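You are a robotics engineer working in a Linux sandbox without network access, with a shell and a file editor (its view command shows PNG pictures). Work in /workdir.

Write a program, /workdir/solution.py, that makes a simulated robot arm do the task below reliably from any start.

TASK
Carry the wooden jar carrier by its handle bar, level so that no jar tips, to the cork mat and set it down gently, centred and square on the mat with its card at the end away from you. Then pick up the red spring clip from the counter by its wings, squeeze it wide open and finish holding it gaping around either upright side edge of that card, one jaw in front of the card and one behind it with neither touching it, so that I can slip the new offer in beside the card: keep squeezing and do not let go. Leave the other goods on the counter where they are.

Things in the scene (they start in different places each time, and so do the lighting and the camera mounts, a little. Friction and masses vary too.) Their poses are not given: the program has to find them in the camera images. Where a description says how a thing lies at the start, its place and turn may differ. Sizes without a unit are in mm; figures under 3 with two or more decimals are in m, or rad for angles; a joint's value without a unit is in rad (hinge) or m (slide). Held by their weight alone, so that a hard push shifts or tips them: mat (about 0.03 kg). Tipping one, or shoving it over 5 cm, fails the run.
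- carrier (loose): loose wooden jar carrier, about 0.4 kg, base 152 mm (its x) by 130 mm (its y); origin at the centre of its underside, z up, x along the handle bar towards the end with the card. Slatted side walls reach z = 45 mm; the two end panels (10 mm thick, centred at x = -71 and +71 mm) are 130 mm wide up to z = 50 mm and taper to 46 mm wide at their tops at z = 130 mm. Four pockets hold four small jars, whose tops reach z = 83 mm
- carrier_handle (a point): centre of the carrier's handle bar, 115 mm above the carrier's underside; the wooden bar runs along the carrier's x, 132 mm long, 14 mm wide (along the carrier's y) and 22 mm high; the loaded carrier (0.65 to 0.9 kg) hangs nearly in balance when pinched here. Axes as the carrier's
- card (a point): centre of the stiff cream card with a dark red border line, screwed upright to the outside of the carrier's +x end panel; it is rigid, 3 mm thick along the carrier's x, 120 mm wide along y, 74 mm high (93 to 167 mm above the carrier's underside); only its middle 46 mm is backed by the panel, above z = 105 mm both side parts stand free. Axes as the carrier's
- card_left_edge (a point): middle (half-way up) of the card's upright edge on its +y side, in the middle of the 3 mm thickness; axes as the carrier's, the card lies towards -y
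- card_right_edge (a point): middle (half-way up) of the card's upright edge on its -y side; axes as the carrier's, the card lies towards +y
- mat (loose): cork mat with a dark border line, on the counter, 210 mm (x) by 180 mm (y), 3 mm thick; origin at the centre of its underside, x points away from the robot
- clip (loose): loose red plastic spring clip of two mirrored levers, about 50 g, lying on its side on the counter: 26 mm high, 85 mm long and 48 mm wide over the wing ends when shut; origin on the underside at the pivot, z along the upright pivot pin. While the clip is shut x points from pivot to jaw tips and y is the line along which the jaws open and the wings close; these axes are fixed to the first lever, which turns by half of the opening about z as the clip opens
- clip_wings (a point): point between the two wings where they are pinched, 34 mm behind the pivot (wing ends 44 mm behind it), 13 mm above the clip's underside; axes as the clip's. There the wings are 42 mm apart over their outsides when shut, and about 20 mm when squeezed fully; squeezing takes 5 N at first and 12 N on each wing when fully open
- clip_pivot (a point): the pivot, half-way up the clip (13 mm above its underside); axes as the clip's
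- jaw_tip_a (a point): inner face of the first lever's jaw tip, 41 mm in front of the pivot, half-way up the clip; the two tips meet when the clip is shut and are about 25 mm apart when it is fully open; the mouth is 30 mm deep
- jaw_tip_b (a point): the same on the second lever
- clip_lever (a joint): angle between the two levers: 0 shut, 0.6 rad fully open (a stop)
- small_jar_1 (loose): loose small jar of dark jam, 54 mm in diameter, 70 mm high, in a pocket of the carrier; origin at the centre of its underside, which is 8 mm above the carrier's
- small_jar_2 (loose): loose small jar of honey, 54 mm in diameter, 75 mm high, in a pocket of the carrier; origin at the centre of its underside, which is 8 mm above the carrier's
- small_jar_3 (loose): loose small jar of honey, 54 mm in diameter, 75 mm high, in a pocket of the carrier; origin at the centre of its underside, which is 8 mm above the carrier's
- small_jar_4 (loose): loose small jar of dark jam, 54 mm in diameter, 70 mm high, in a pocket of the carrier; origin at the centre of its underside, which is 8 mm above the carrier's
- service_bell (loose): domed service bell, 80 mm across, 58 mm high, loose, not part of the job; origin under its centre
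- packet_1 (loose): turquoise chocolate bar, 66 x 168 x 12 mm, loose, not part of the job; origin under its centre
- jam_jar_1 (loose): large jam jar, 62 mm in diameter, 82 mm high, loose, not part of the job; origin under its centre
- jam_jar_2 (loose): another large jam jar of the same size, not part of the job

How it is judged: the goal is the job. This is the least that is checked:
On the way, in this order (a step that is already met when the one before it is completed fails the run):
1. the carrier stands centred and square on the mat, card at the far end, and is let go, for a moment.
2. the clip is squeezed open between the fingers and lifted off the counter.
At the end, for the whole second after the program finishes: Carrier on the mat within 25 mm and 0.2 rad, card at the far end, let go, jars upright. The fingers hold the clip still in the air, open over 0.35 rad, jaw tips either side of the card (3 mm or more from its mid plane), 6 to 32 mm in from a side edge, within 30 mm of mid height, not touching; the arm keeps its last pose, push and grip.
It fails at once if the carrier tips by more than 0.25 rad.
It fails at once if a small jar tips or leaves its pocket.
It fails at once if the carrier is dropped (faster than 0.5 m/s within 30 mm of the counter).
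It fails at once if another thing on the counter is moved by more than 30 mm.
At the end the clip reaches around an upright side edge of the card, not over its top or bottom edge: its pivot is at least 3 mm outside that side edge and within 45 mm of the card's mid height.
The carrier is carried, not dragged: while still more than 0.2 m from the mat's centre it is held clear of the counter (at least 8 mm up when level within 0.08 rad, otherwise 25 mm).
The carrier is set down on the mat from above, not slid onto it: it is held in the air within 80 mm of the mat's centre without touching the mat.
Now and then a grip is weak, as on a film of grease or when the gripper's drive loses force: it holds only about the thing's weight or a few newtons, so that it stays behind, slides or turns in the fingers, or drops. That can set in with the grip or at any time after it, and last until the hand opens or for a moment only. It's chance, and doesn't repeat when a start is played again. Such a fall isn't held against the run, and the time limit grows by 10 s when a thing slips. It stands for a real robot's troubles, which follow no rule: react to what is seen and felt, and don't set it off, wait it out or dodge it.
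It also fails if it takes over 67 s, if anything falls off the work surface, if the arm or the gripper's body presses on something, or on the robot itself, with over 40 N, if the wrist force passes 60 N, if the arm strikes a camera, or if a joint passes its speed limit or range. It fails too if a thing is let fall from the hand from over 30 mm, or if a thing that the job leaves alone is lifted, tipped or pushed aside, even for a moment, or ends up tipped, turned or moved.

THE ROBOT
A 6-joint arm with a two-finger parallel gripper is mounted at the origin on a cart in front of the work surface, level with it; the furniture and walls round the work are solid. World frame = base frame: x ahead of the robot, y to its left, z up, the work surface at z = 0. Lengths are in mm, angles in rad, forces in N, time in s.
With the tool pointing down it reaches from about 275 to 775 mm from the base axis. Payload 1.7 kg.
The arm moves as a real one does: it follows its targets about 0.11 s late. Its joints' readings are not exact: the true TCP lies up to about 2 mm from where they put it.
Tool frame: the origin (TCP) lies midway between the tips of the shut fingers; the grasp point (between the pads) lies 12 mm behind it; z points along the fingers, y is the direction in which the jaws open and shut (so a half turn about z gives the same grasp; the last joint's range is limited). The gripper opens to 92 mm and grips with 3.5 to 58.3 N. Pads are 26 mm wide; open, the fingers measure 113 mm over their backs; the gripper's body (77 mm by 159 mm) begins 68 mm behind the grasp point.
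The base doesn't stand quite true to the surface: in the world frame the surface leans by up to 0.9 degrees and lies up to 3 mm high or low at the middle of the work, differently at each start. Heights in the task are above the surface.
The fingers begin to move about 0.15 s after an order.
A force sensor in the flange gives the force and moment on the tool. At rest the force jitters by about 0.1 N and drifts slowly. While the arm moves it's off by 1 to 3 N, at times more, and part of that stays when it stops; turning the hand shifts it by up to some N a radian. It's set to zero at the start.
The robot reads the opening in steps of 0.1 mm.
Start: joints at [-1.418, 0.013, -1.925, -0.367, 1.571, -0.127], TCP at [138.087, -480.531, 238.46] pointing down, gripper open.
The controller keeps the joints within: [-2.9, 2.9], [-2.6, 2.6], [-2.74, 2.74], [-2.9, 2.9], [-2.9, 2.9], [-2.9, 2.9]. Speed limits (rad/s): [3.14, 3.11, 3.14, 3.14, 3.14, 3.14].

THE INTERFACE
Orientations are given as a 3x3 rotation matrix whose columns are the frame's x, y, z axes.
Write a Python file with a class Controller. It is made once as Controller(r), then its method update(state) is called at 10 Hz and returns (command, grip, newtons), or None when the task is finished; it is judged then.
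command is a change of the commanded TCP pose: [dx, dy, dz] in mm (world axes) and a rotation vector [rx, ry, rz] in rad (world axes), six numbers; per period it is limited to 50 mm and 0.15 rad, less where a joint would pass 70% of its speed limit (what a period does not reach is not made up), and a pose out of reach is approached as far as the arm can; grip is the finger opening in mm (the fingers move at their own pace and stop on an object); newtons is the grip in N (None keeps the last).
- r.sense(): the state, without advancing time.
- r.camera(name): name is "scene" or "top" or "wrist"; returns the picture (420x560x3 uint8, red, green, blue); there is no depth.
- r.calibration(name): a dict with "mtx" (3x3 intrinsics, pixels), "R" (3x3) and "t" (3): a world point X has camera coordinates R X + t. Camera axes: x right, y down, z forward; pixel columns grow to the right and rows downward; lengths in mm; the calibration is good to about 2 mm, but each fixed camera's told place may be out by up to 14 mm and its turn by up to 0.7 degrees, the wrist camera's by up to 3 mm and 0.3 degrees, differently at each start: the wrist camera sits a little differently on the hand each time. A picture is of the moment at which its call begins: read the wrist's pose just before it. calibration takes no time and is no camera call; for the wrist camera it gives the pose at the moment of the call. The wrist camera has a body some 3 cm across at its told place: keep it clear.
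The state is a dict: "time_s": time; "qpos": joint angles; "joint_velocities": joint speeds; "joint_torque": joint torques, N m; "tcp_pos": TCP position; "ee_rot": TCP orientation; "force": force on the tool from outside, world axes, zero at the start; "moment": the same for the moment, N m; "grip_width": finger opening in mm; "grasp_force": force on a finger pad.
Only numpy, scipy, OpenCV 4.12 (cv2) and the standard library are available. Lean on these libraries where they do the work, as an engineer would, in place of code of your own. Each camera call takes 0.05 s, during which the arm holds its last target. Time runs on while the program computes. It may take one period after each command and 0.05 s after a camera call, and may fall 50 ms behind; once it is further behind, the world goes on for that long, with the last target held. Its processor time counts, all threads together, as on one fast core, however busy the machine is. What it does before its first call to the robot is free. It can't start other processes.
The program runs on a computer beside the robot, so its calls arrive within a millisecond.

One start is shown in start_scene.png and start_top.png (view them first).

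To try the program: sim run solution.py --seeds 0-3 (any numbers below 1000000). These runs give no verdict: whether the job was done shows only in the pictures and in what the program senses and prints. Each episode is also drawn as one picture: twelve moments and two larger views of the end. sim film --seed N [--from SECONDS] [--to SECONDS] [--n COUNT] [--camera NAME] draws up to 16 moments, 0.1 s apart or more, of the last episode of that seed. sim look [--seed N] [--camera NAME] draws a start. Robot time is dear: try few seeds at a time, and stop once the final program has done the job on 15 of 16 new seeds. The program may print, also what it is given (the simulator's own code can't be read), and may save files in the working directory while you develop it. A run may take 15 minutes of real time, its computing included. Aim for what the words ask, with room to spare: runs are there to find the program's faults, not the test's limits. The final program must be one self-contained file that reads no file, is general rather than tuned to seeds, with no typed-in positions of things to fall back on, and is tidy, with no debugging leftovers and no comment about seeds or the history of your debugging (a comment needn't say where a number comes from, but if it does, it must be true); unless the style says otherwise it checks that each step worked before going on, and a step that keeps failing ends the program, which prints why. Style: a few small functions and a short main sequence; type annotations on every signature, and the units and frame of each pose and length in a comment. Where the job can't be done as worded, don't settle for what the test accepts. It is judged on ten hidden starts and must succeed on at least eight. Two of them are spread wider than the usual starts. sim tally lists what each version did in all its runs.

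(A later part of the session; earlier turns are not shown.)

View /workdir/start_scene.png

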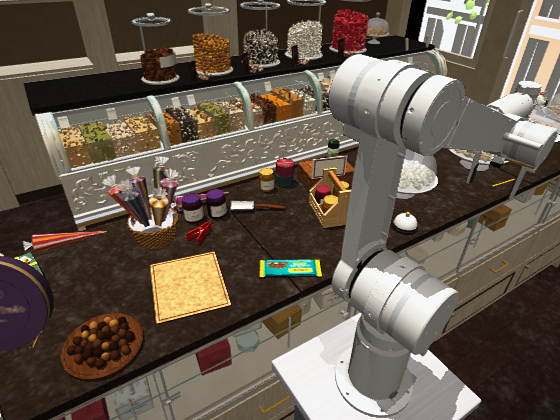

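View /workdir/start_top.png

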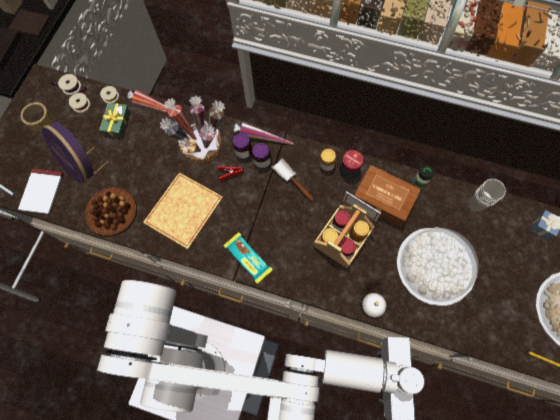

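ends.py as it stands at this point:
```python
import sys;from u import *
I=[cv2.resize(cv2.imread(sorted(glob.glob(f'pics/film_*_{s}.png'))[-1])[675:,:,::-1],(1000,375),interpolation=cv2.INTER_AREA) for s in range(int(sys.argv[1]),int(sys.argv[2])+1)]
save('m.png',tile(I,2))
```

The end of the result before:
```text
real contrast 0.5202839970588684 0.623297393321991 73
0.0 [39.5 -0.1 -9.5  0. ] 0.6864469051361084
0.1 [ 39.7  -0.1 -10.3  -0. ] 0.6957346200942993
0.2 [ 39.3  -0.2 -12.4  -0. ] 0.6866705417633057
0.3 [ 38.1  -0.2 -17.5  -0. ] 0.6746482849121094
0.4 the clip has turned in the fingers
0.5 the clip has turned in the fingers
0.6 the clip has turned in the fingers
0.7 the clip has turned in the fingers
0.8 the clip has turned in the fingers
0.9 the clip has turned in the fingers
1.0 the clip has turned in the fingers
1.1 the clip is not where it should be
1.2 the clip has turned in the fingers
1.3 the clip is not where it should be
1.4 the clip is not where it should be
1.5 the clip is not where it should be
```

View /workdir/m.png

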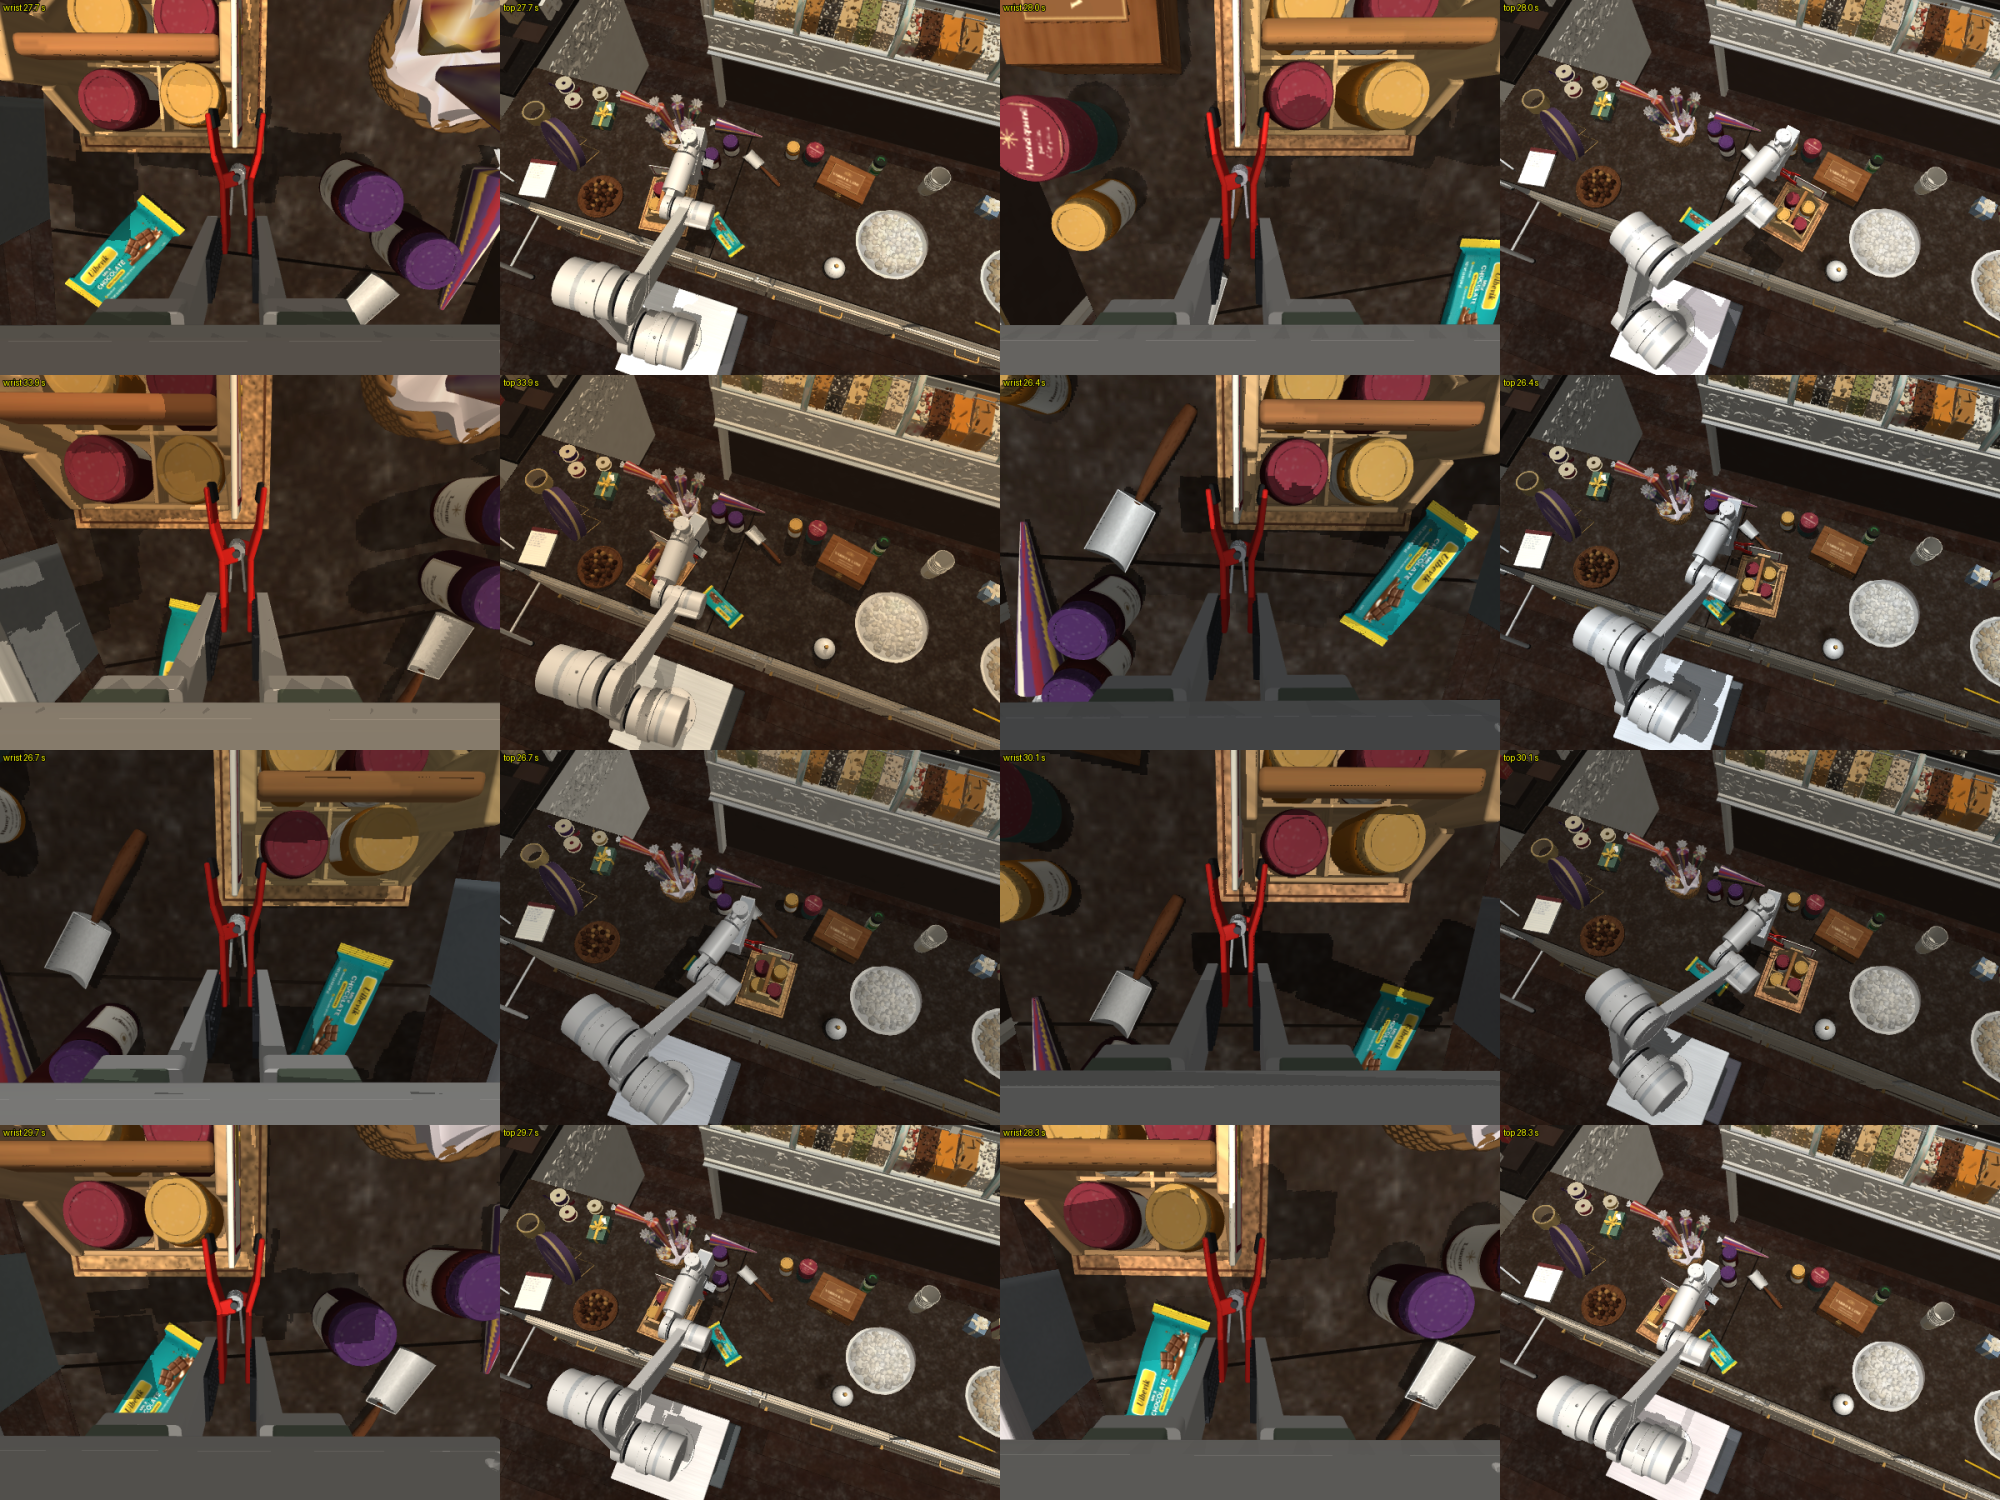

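```bash
cd /workdir; sim run solution.py --seeds 2000-2007 | sed 's/(forces smoothed.*limit)//' | grep -v drawn; python3 ends.py 2000 2007
```

View /workdir/m.png

```text
seed 2000: ran (32.57 s, 0.67 s of it while the program computed)
  peaks : {'wrist_N': 8.09, 'joint_speed': 0.4}
seed 2001: ran (27.93 s, 0.63 s of it while the program computed)
  peaks : {'wrist_N': 11.19, 'joint_speed': 0.38}
seed 2002: ran (27.62 s, 0.62 s of it while the program computed)
  peaks : {'wrist_N': 9.89, 'joint_speed': 0.39}
seed 2003: ran (32.78 s, 0.68 s of it while the program computed)
  peaks : {'wrist_N': 9.93, 'joint_speed': 0.41}
seed 2004: ran (33.47 s, 0.57 s of it while the program computed)
  peaks : {'wrist_N': 7.83, 'joint_speed': 0.4}
seed 2005: ran (30.44 s, 0.64 s of it while the program computed)
  peaks : {'wrist_N': 11.51, 'joint_speed': 0.46}
seed 2006: ran (27.21 s, 0.61 s of it while the program computed)
  peaks : {'wrist_N': 8.11, 'joint_speed': 0.4}
seed 2007: ran (31.13 s, 0.63 s of it while the program computed)
  peaks : {'wrist_N': 8.1, 'joint_speed': 0.41}
8 run
```

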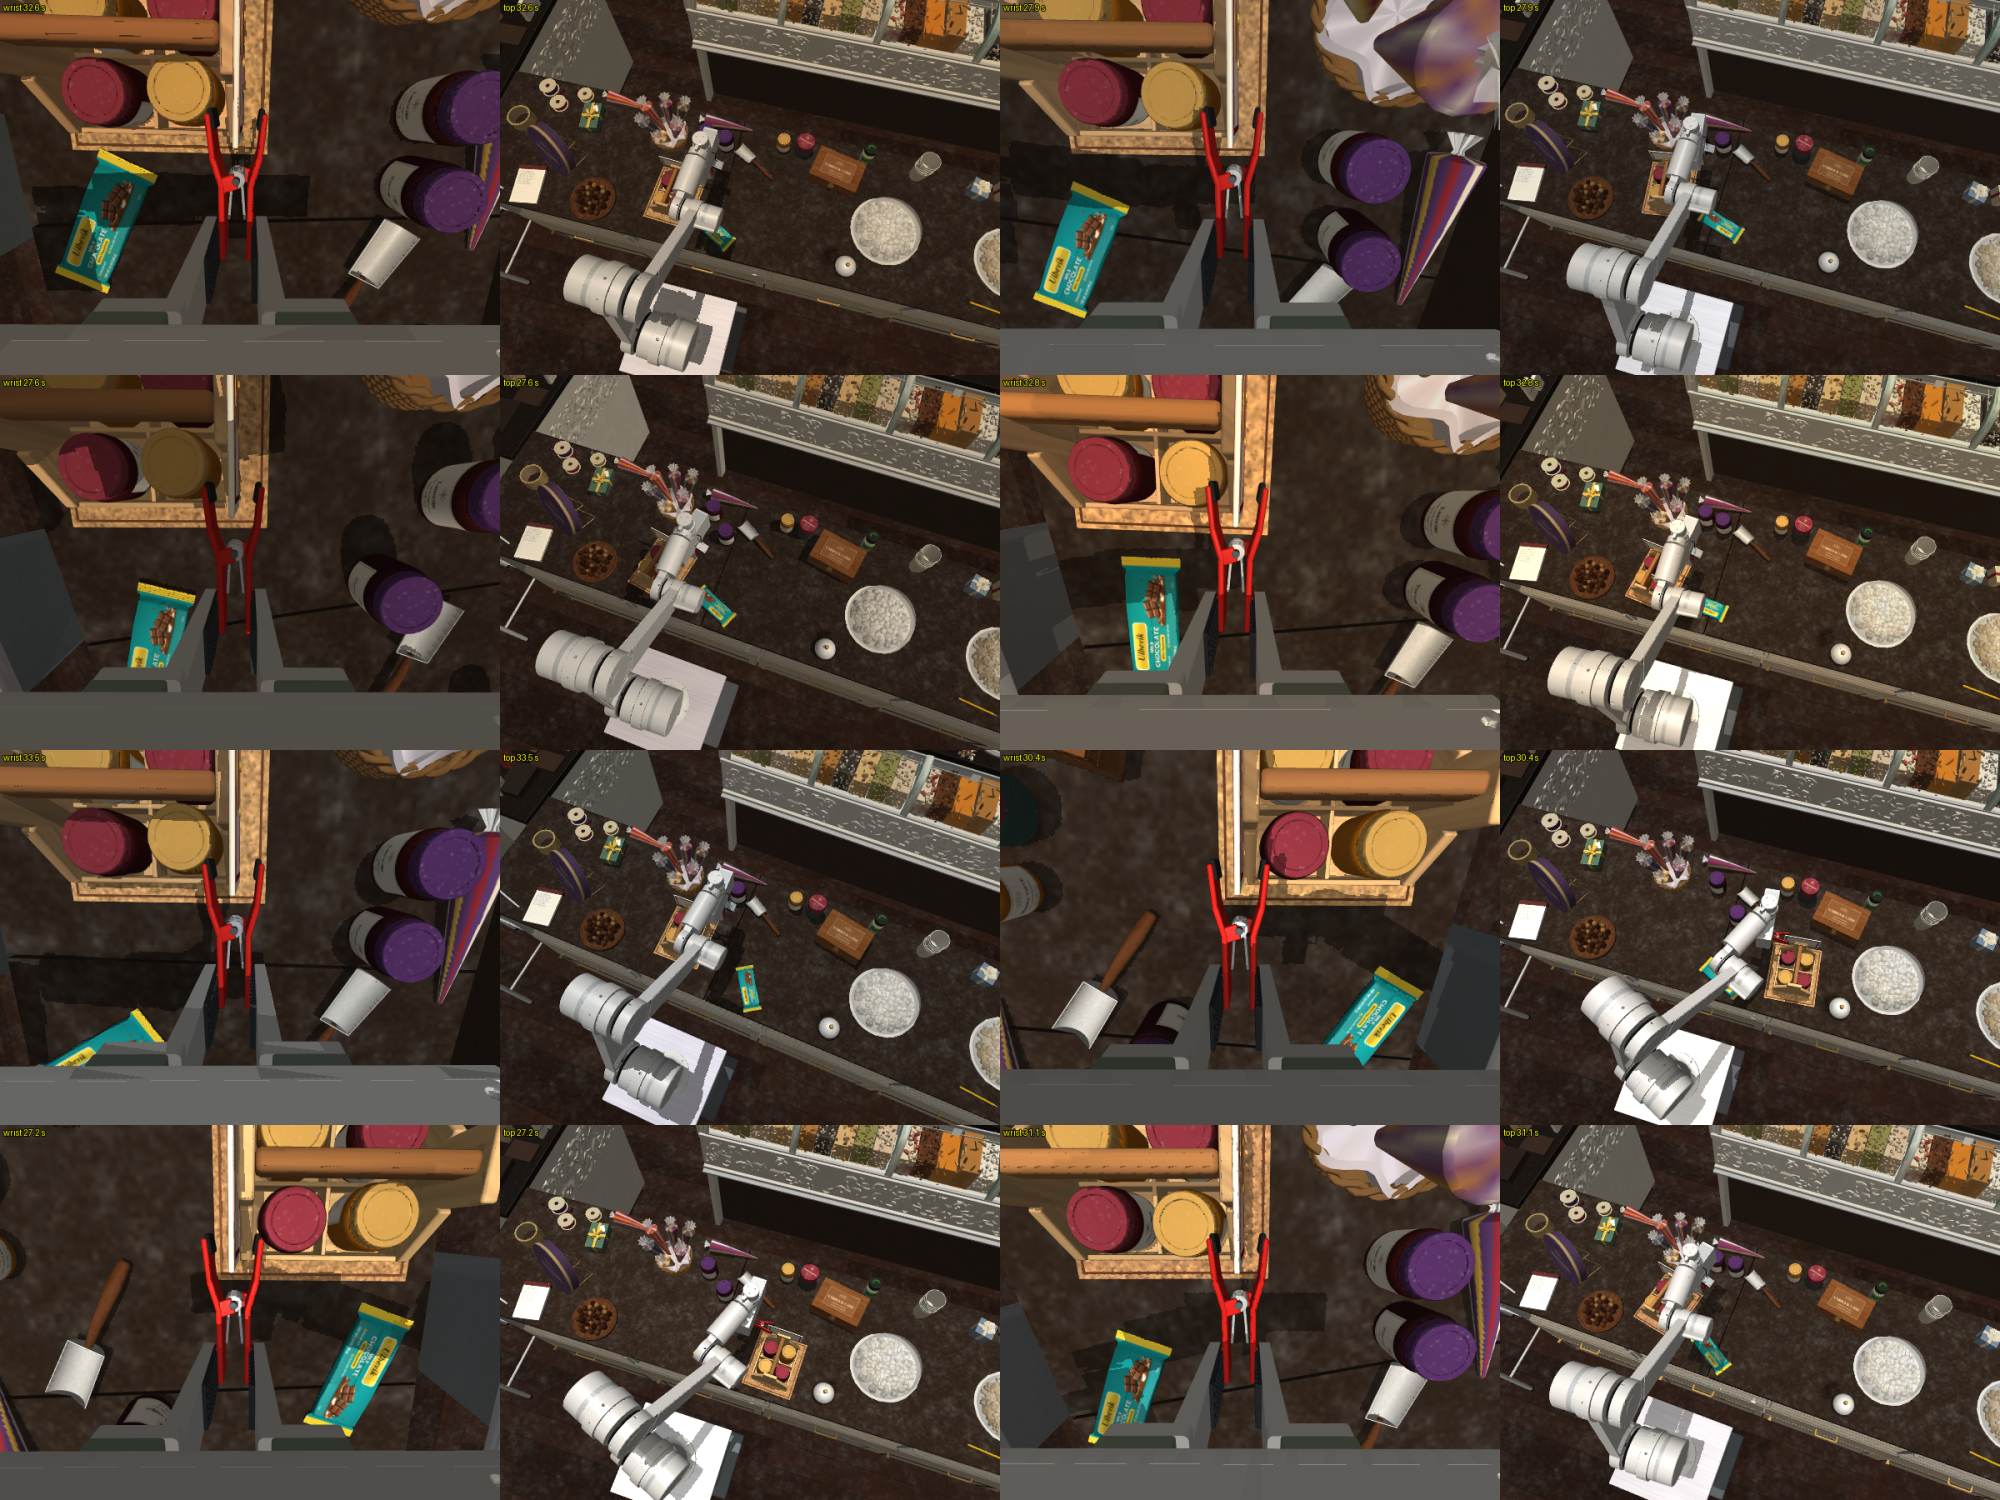

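```bash
cd /workdir; sim run solution.py --seeds 2008-2015 | sed 's/(forces smoothed.*limit)//' | grep -v drawn; python3 ends.py 2008 2015
```

View /workdir/m.png

```text
seed 2008: ran (39.9 s, 0.75 s of it while the program computed)
  peaks : {'wrist_N': 9.34, 'joint_speed': 0.39}
  printed:
    Trying again: the handle is not between the fingers
seed 2009: ran (26.57 s, 0.67 s of it while the program computed)
  peaks : {'wrist_N': 9.75, 'joint_speed': 0.4}
seed 2010: ran (28.57 s, 0.68 s of it while the program computed)
  peaks : {'wrist_N': 9.31, 'joint_speed': 0.4}
seed 2011: ran (31.64 s, 0.64 s of it while the program computed)
  peaks : {'wrist_N': 9.65, 'joint_speed': 0.39}
seed 2012: ran (30.94 s, 0.64 s of it while the program computed)
  peaks : {'wrist_N': 9.05, 'joint_speed': 0.39}
seed 2013: ran (36.16 s, 0.66 s of it while the program computed)
  peaks : {'wrist_N': 8.75, 'joint_speed': 0.39}
seed 2014: ran (33.13 s, 0.63 s of it while the program computed)
  peaks : {'wrist_N': 9.11, 'joint_speed': 0.4}
seed 2015: ran (29.31 s, 0.61 s of it while the program computed)
  peaks : {'wrist_N': 9.45, 'joint_speed': 0.33}
8 run
```

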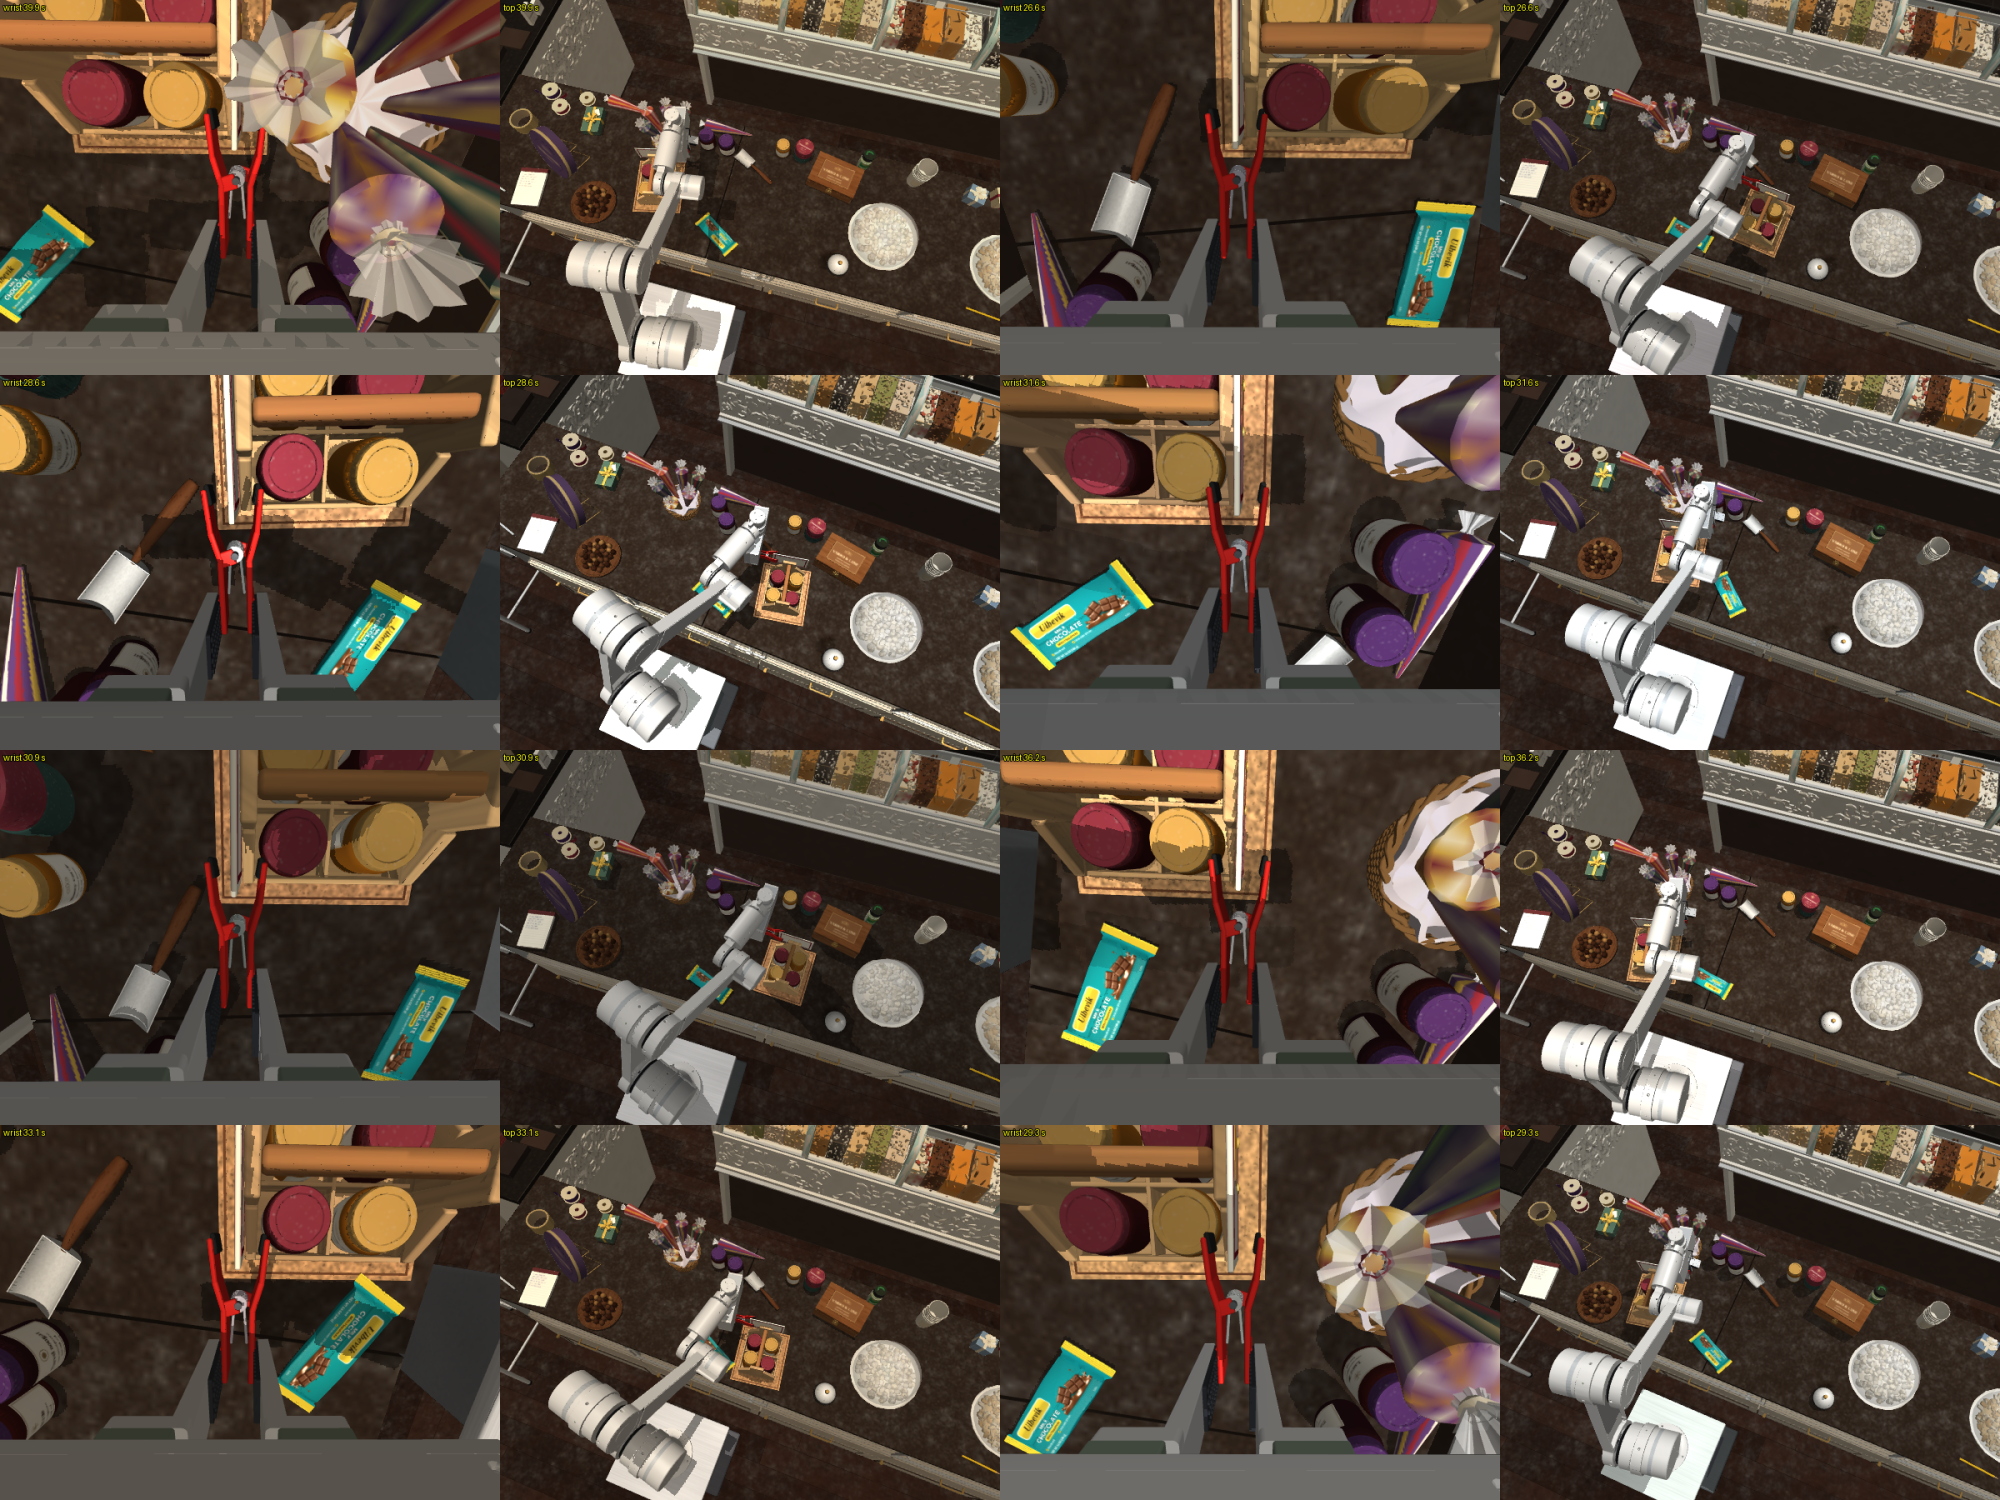

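```bash
cd /workdir; a=$(sim film --seed 2008 --from 7.5 --to 15 --n 16 --camera wrist | awk '{print $2}'); b=$(sim film --seed 2008 --from 36 --to 39.8 --n 6 --camera wrist| awk '{print $2}'); c=$(sim film --seed 2008 --from 39.7 --to 39.8 --n 1 --camera scene| awk '{print $2}'); cp $a m.png; python3 -c "
import cv2,numpy as np
b=cv2.imread('$b');c=cv2.imread('$c');print(b.shape,c.shape)
c=cv2.resize(c,(b.shape[1],c.shape[0]*b.shape[1]//c.shape[1]));cv2.imwrite('m2.png',np.vstack([b,c]))"; sim tally | tail -30
```

View /workdir/m.png

View /workdir/m2.png

```text
(600, 1200, 3) (450, 1200, 3)
versions 1-1: 1 runs
version 2, p0.py: 20 runs, on seeds 0-19; peak wrist force 0 N, highest fall 0 mm, largest shift of a thing to be left alone 0 mm
version 3, p1.py: 2 runs, on seeds 1-2; peak wrist force 1 N, highest fall 0 mm, largest shift of a thing to be left alone 0 mm
version 4, dev.py: 2 runs, on seeds 1-2; peak wrist force 69 N, highest fall 1 mm, largest shift of a thing to be left alone 0 mm
version 5, dev.py: 3 runs, on seeds 2,16-17; peak wrist force 10 N, highest fall 1 mm, largest shift of a thing to be left alone 0 mm
version 6, dev.py: 6 runs, on seeds 3-8; peak wrist force 11 N, highest fall 1 mm, largest shift of a thing to be left alone 0 mm
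version 7, dev.py: 7 runs, on seeds 9-15; peak wrist force 10 N, highest fall 1 mm, largest shift of a thing to be left alone 0 mm
version 8, dev.py: 10 runs, on seeds 14-15,18-25; peak wrist force 13 N, highest fall 1 mm, largest shift of a thing to be left alone 0 mm
version 9, dev.py: 1 runs, on seeds 14; peak wrist force 12 N, highest fall 1 mm, largest shift of a thing to be left alone 0 mm
version 10, dev.py: 1 runs, on seeds 13; peak wrist force 9 N, highest fall 1 mm, largest shift of a thing to be left alone 0 mm
version 11, dev.py: 1 runs, on seeds 10; peak wrist force 17 N, highest fall 1 mm, largest shift of a thing to be left alone 0 mm
version 12, solution.py: 8 runs, on seeds 1000-1007; peak wrist force 12 N, highest fall 1 mm, largest shift of a thing to be left alone 0 mm
version 13, solution.py as it stands: 16 runs, on seeds 2000-2015; peak wrist force 12 N, highest fall 2 mm, largest shift of a thing to be left alone 0 mm
```

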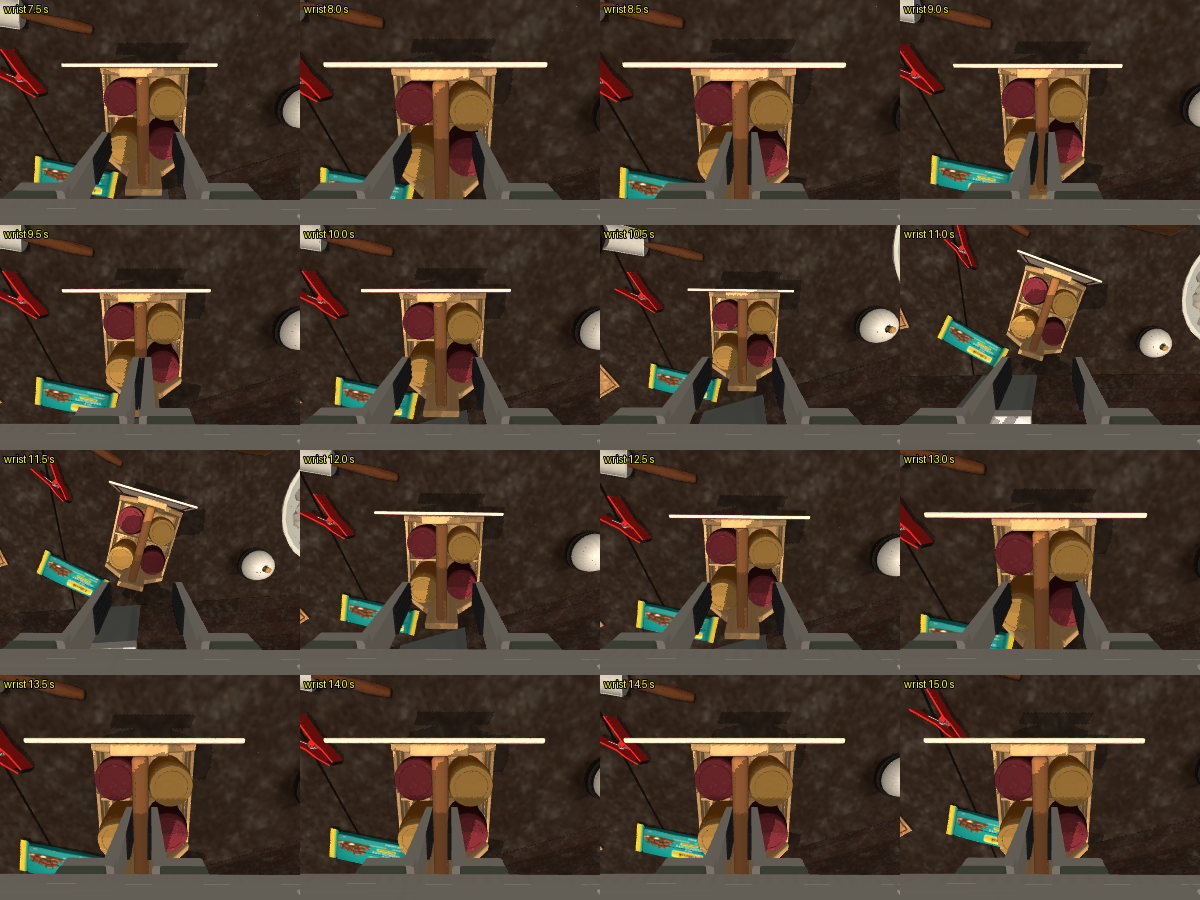

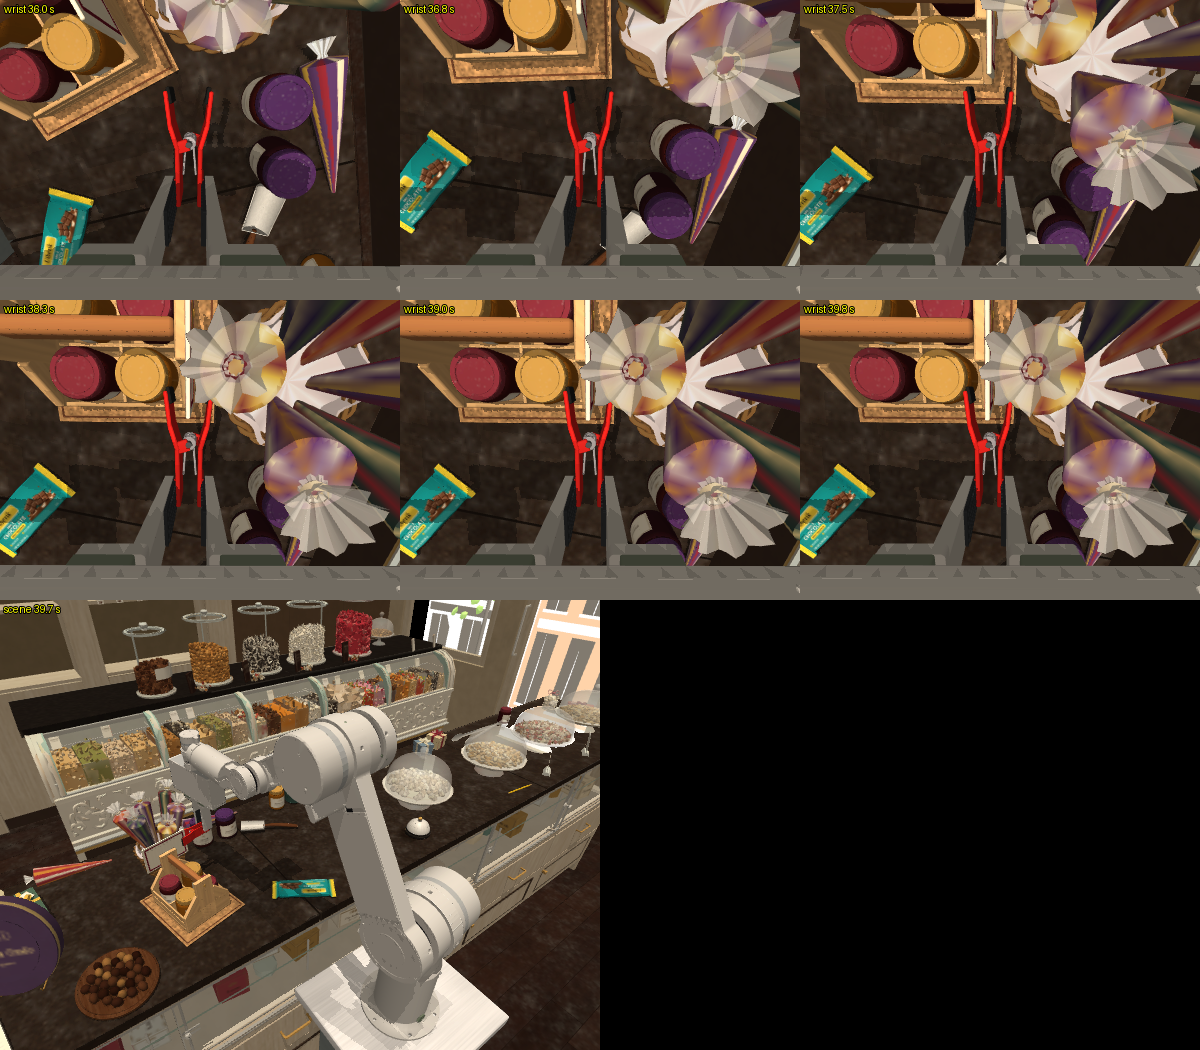

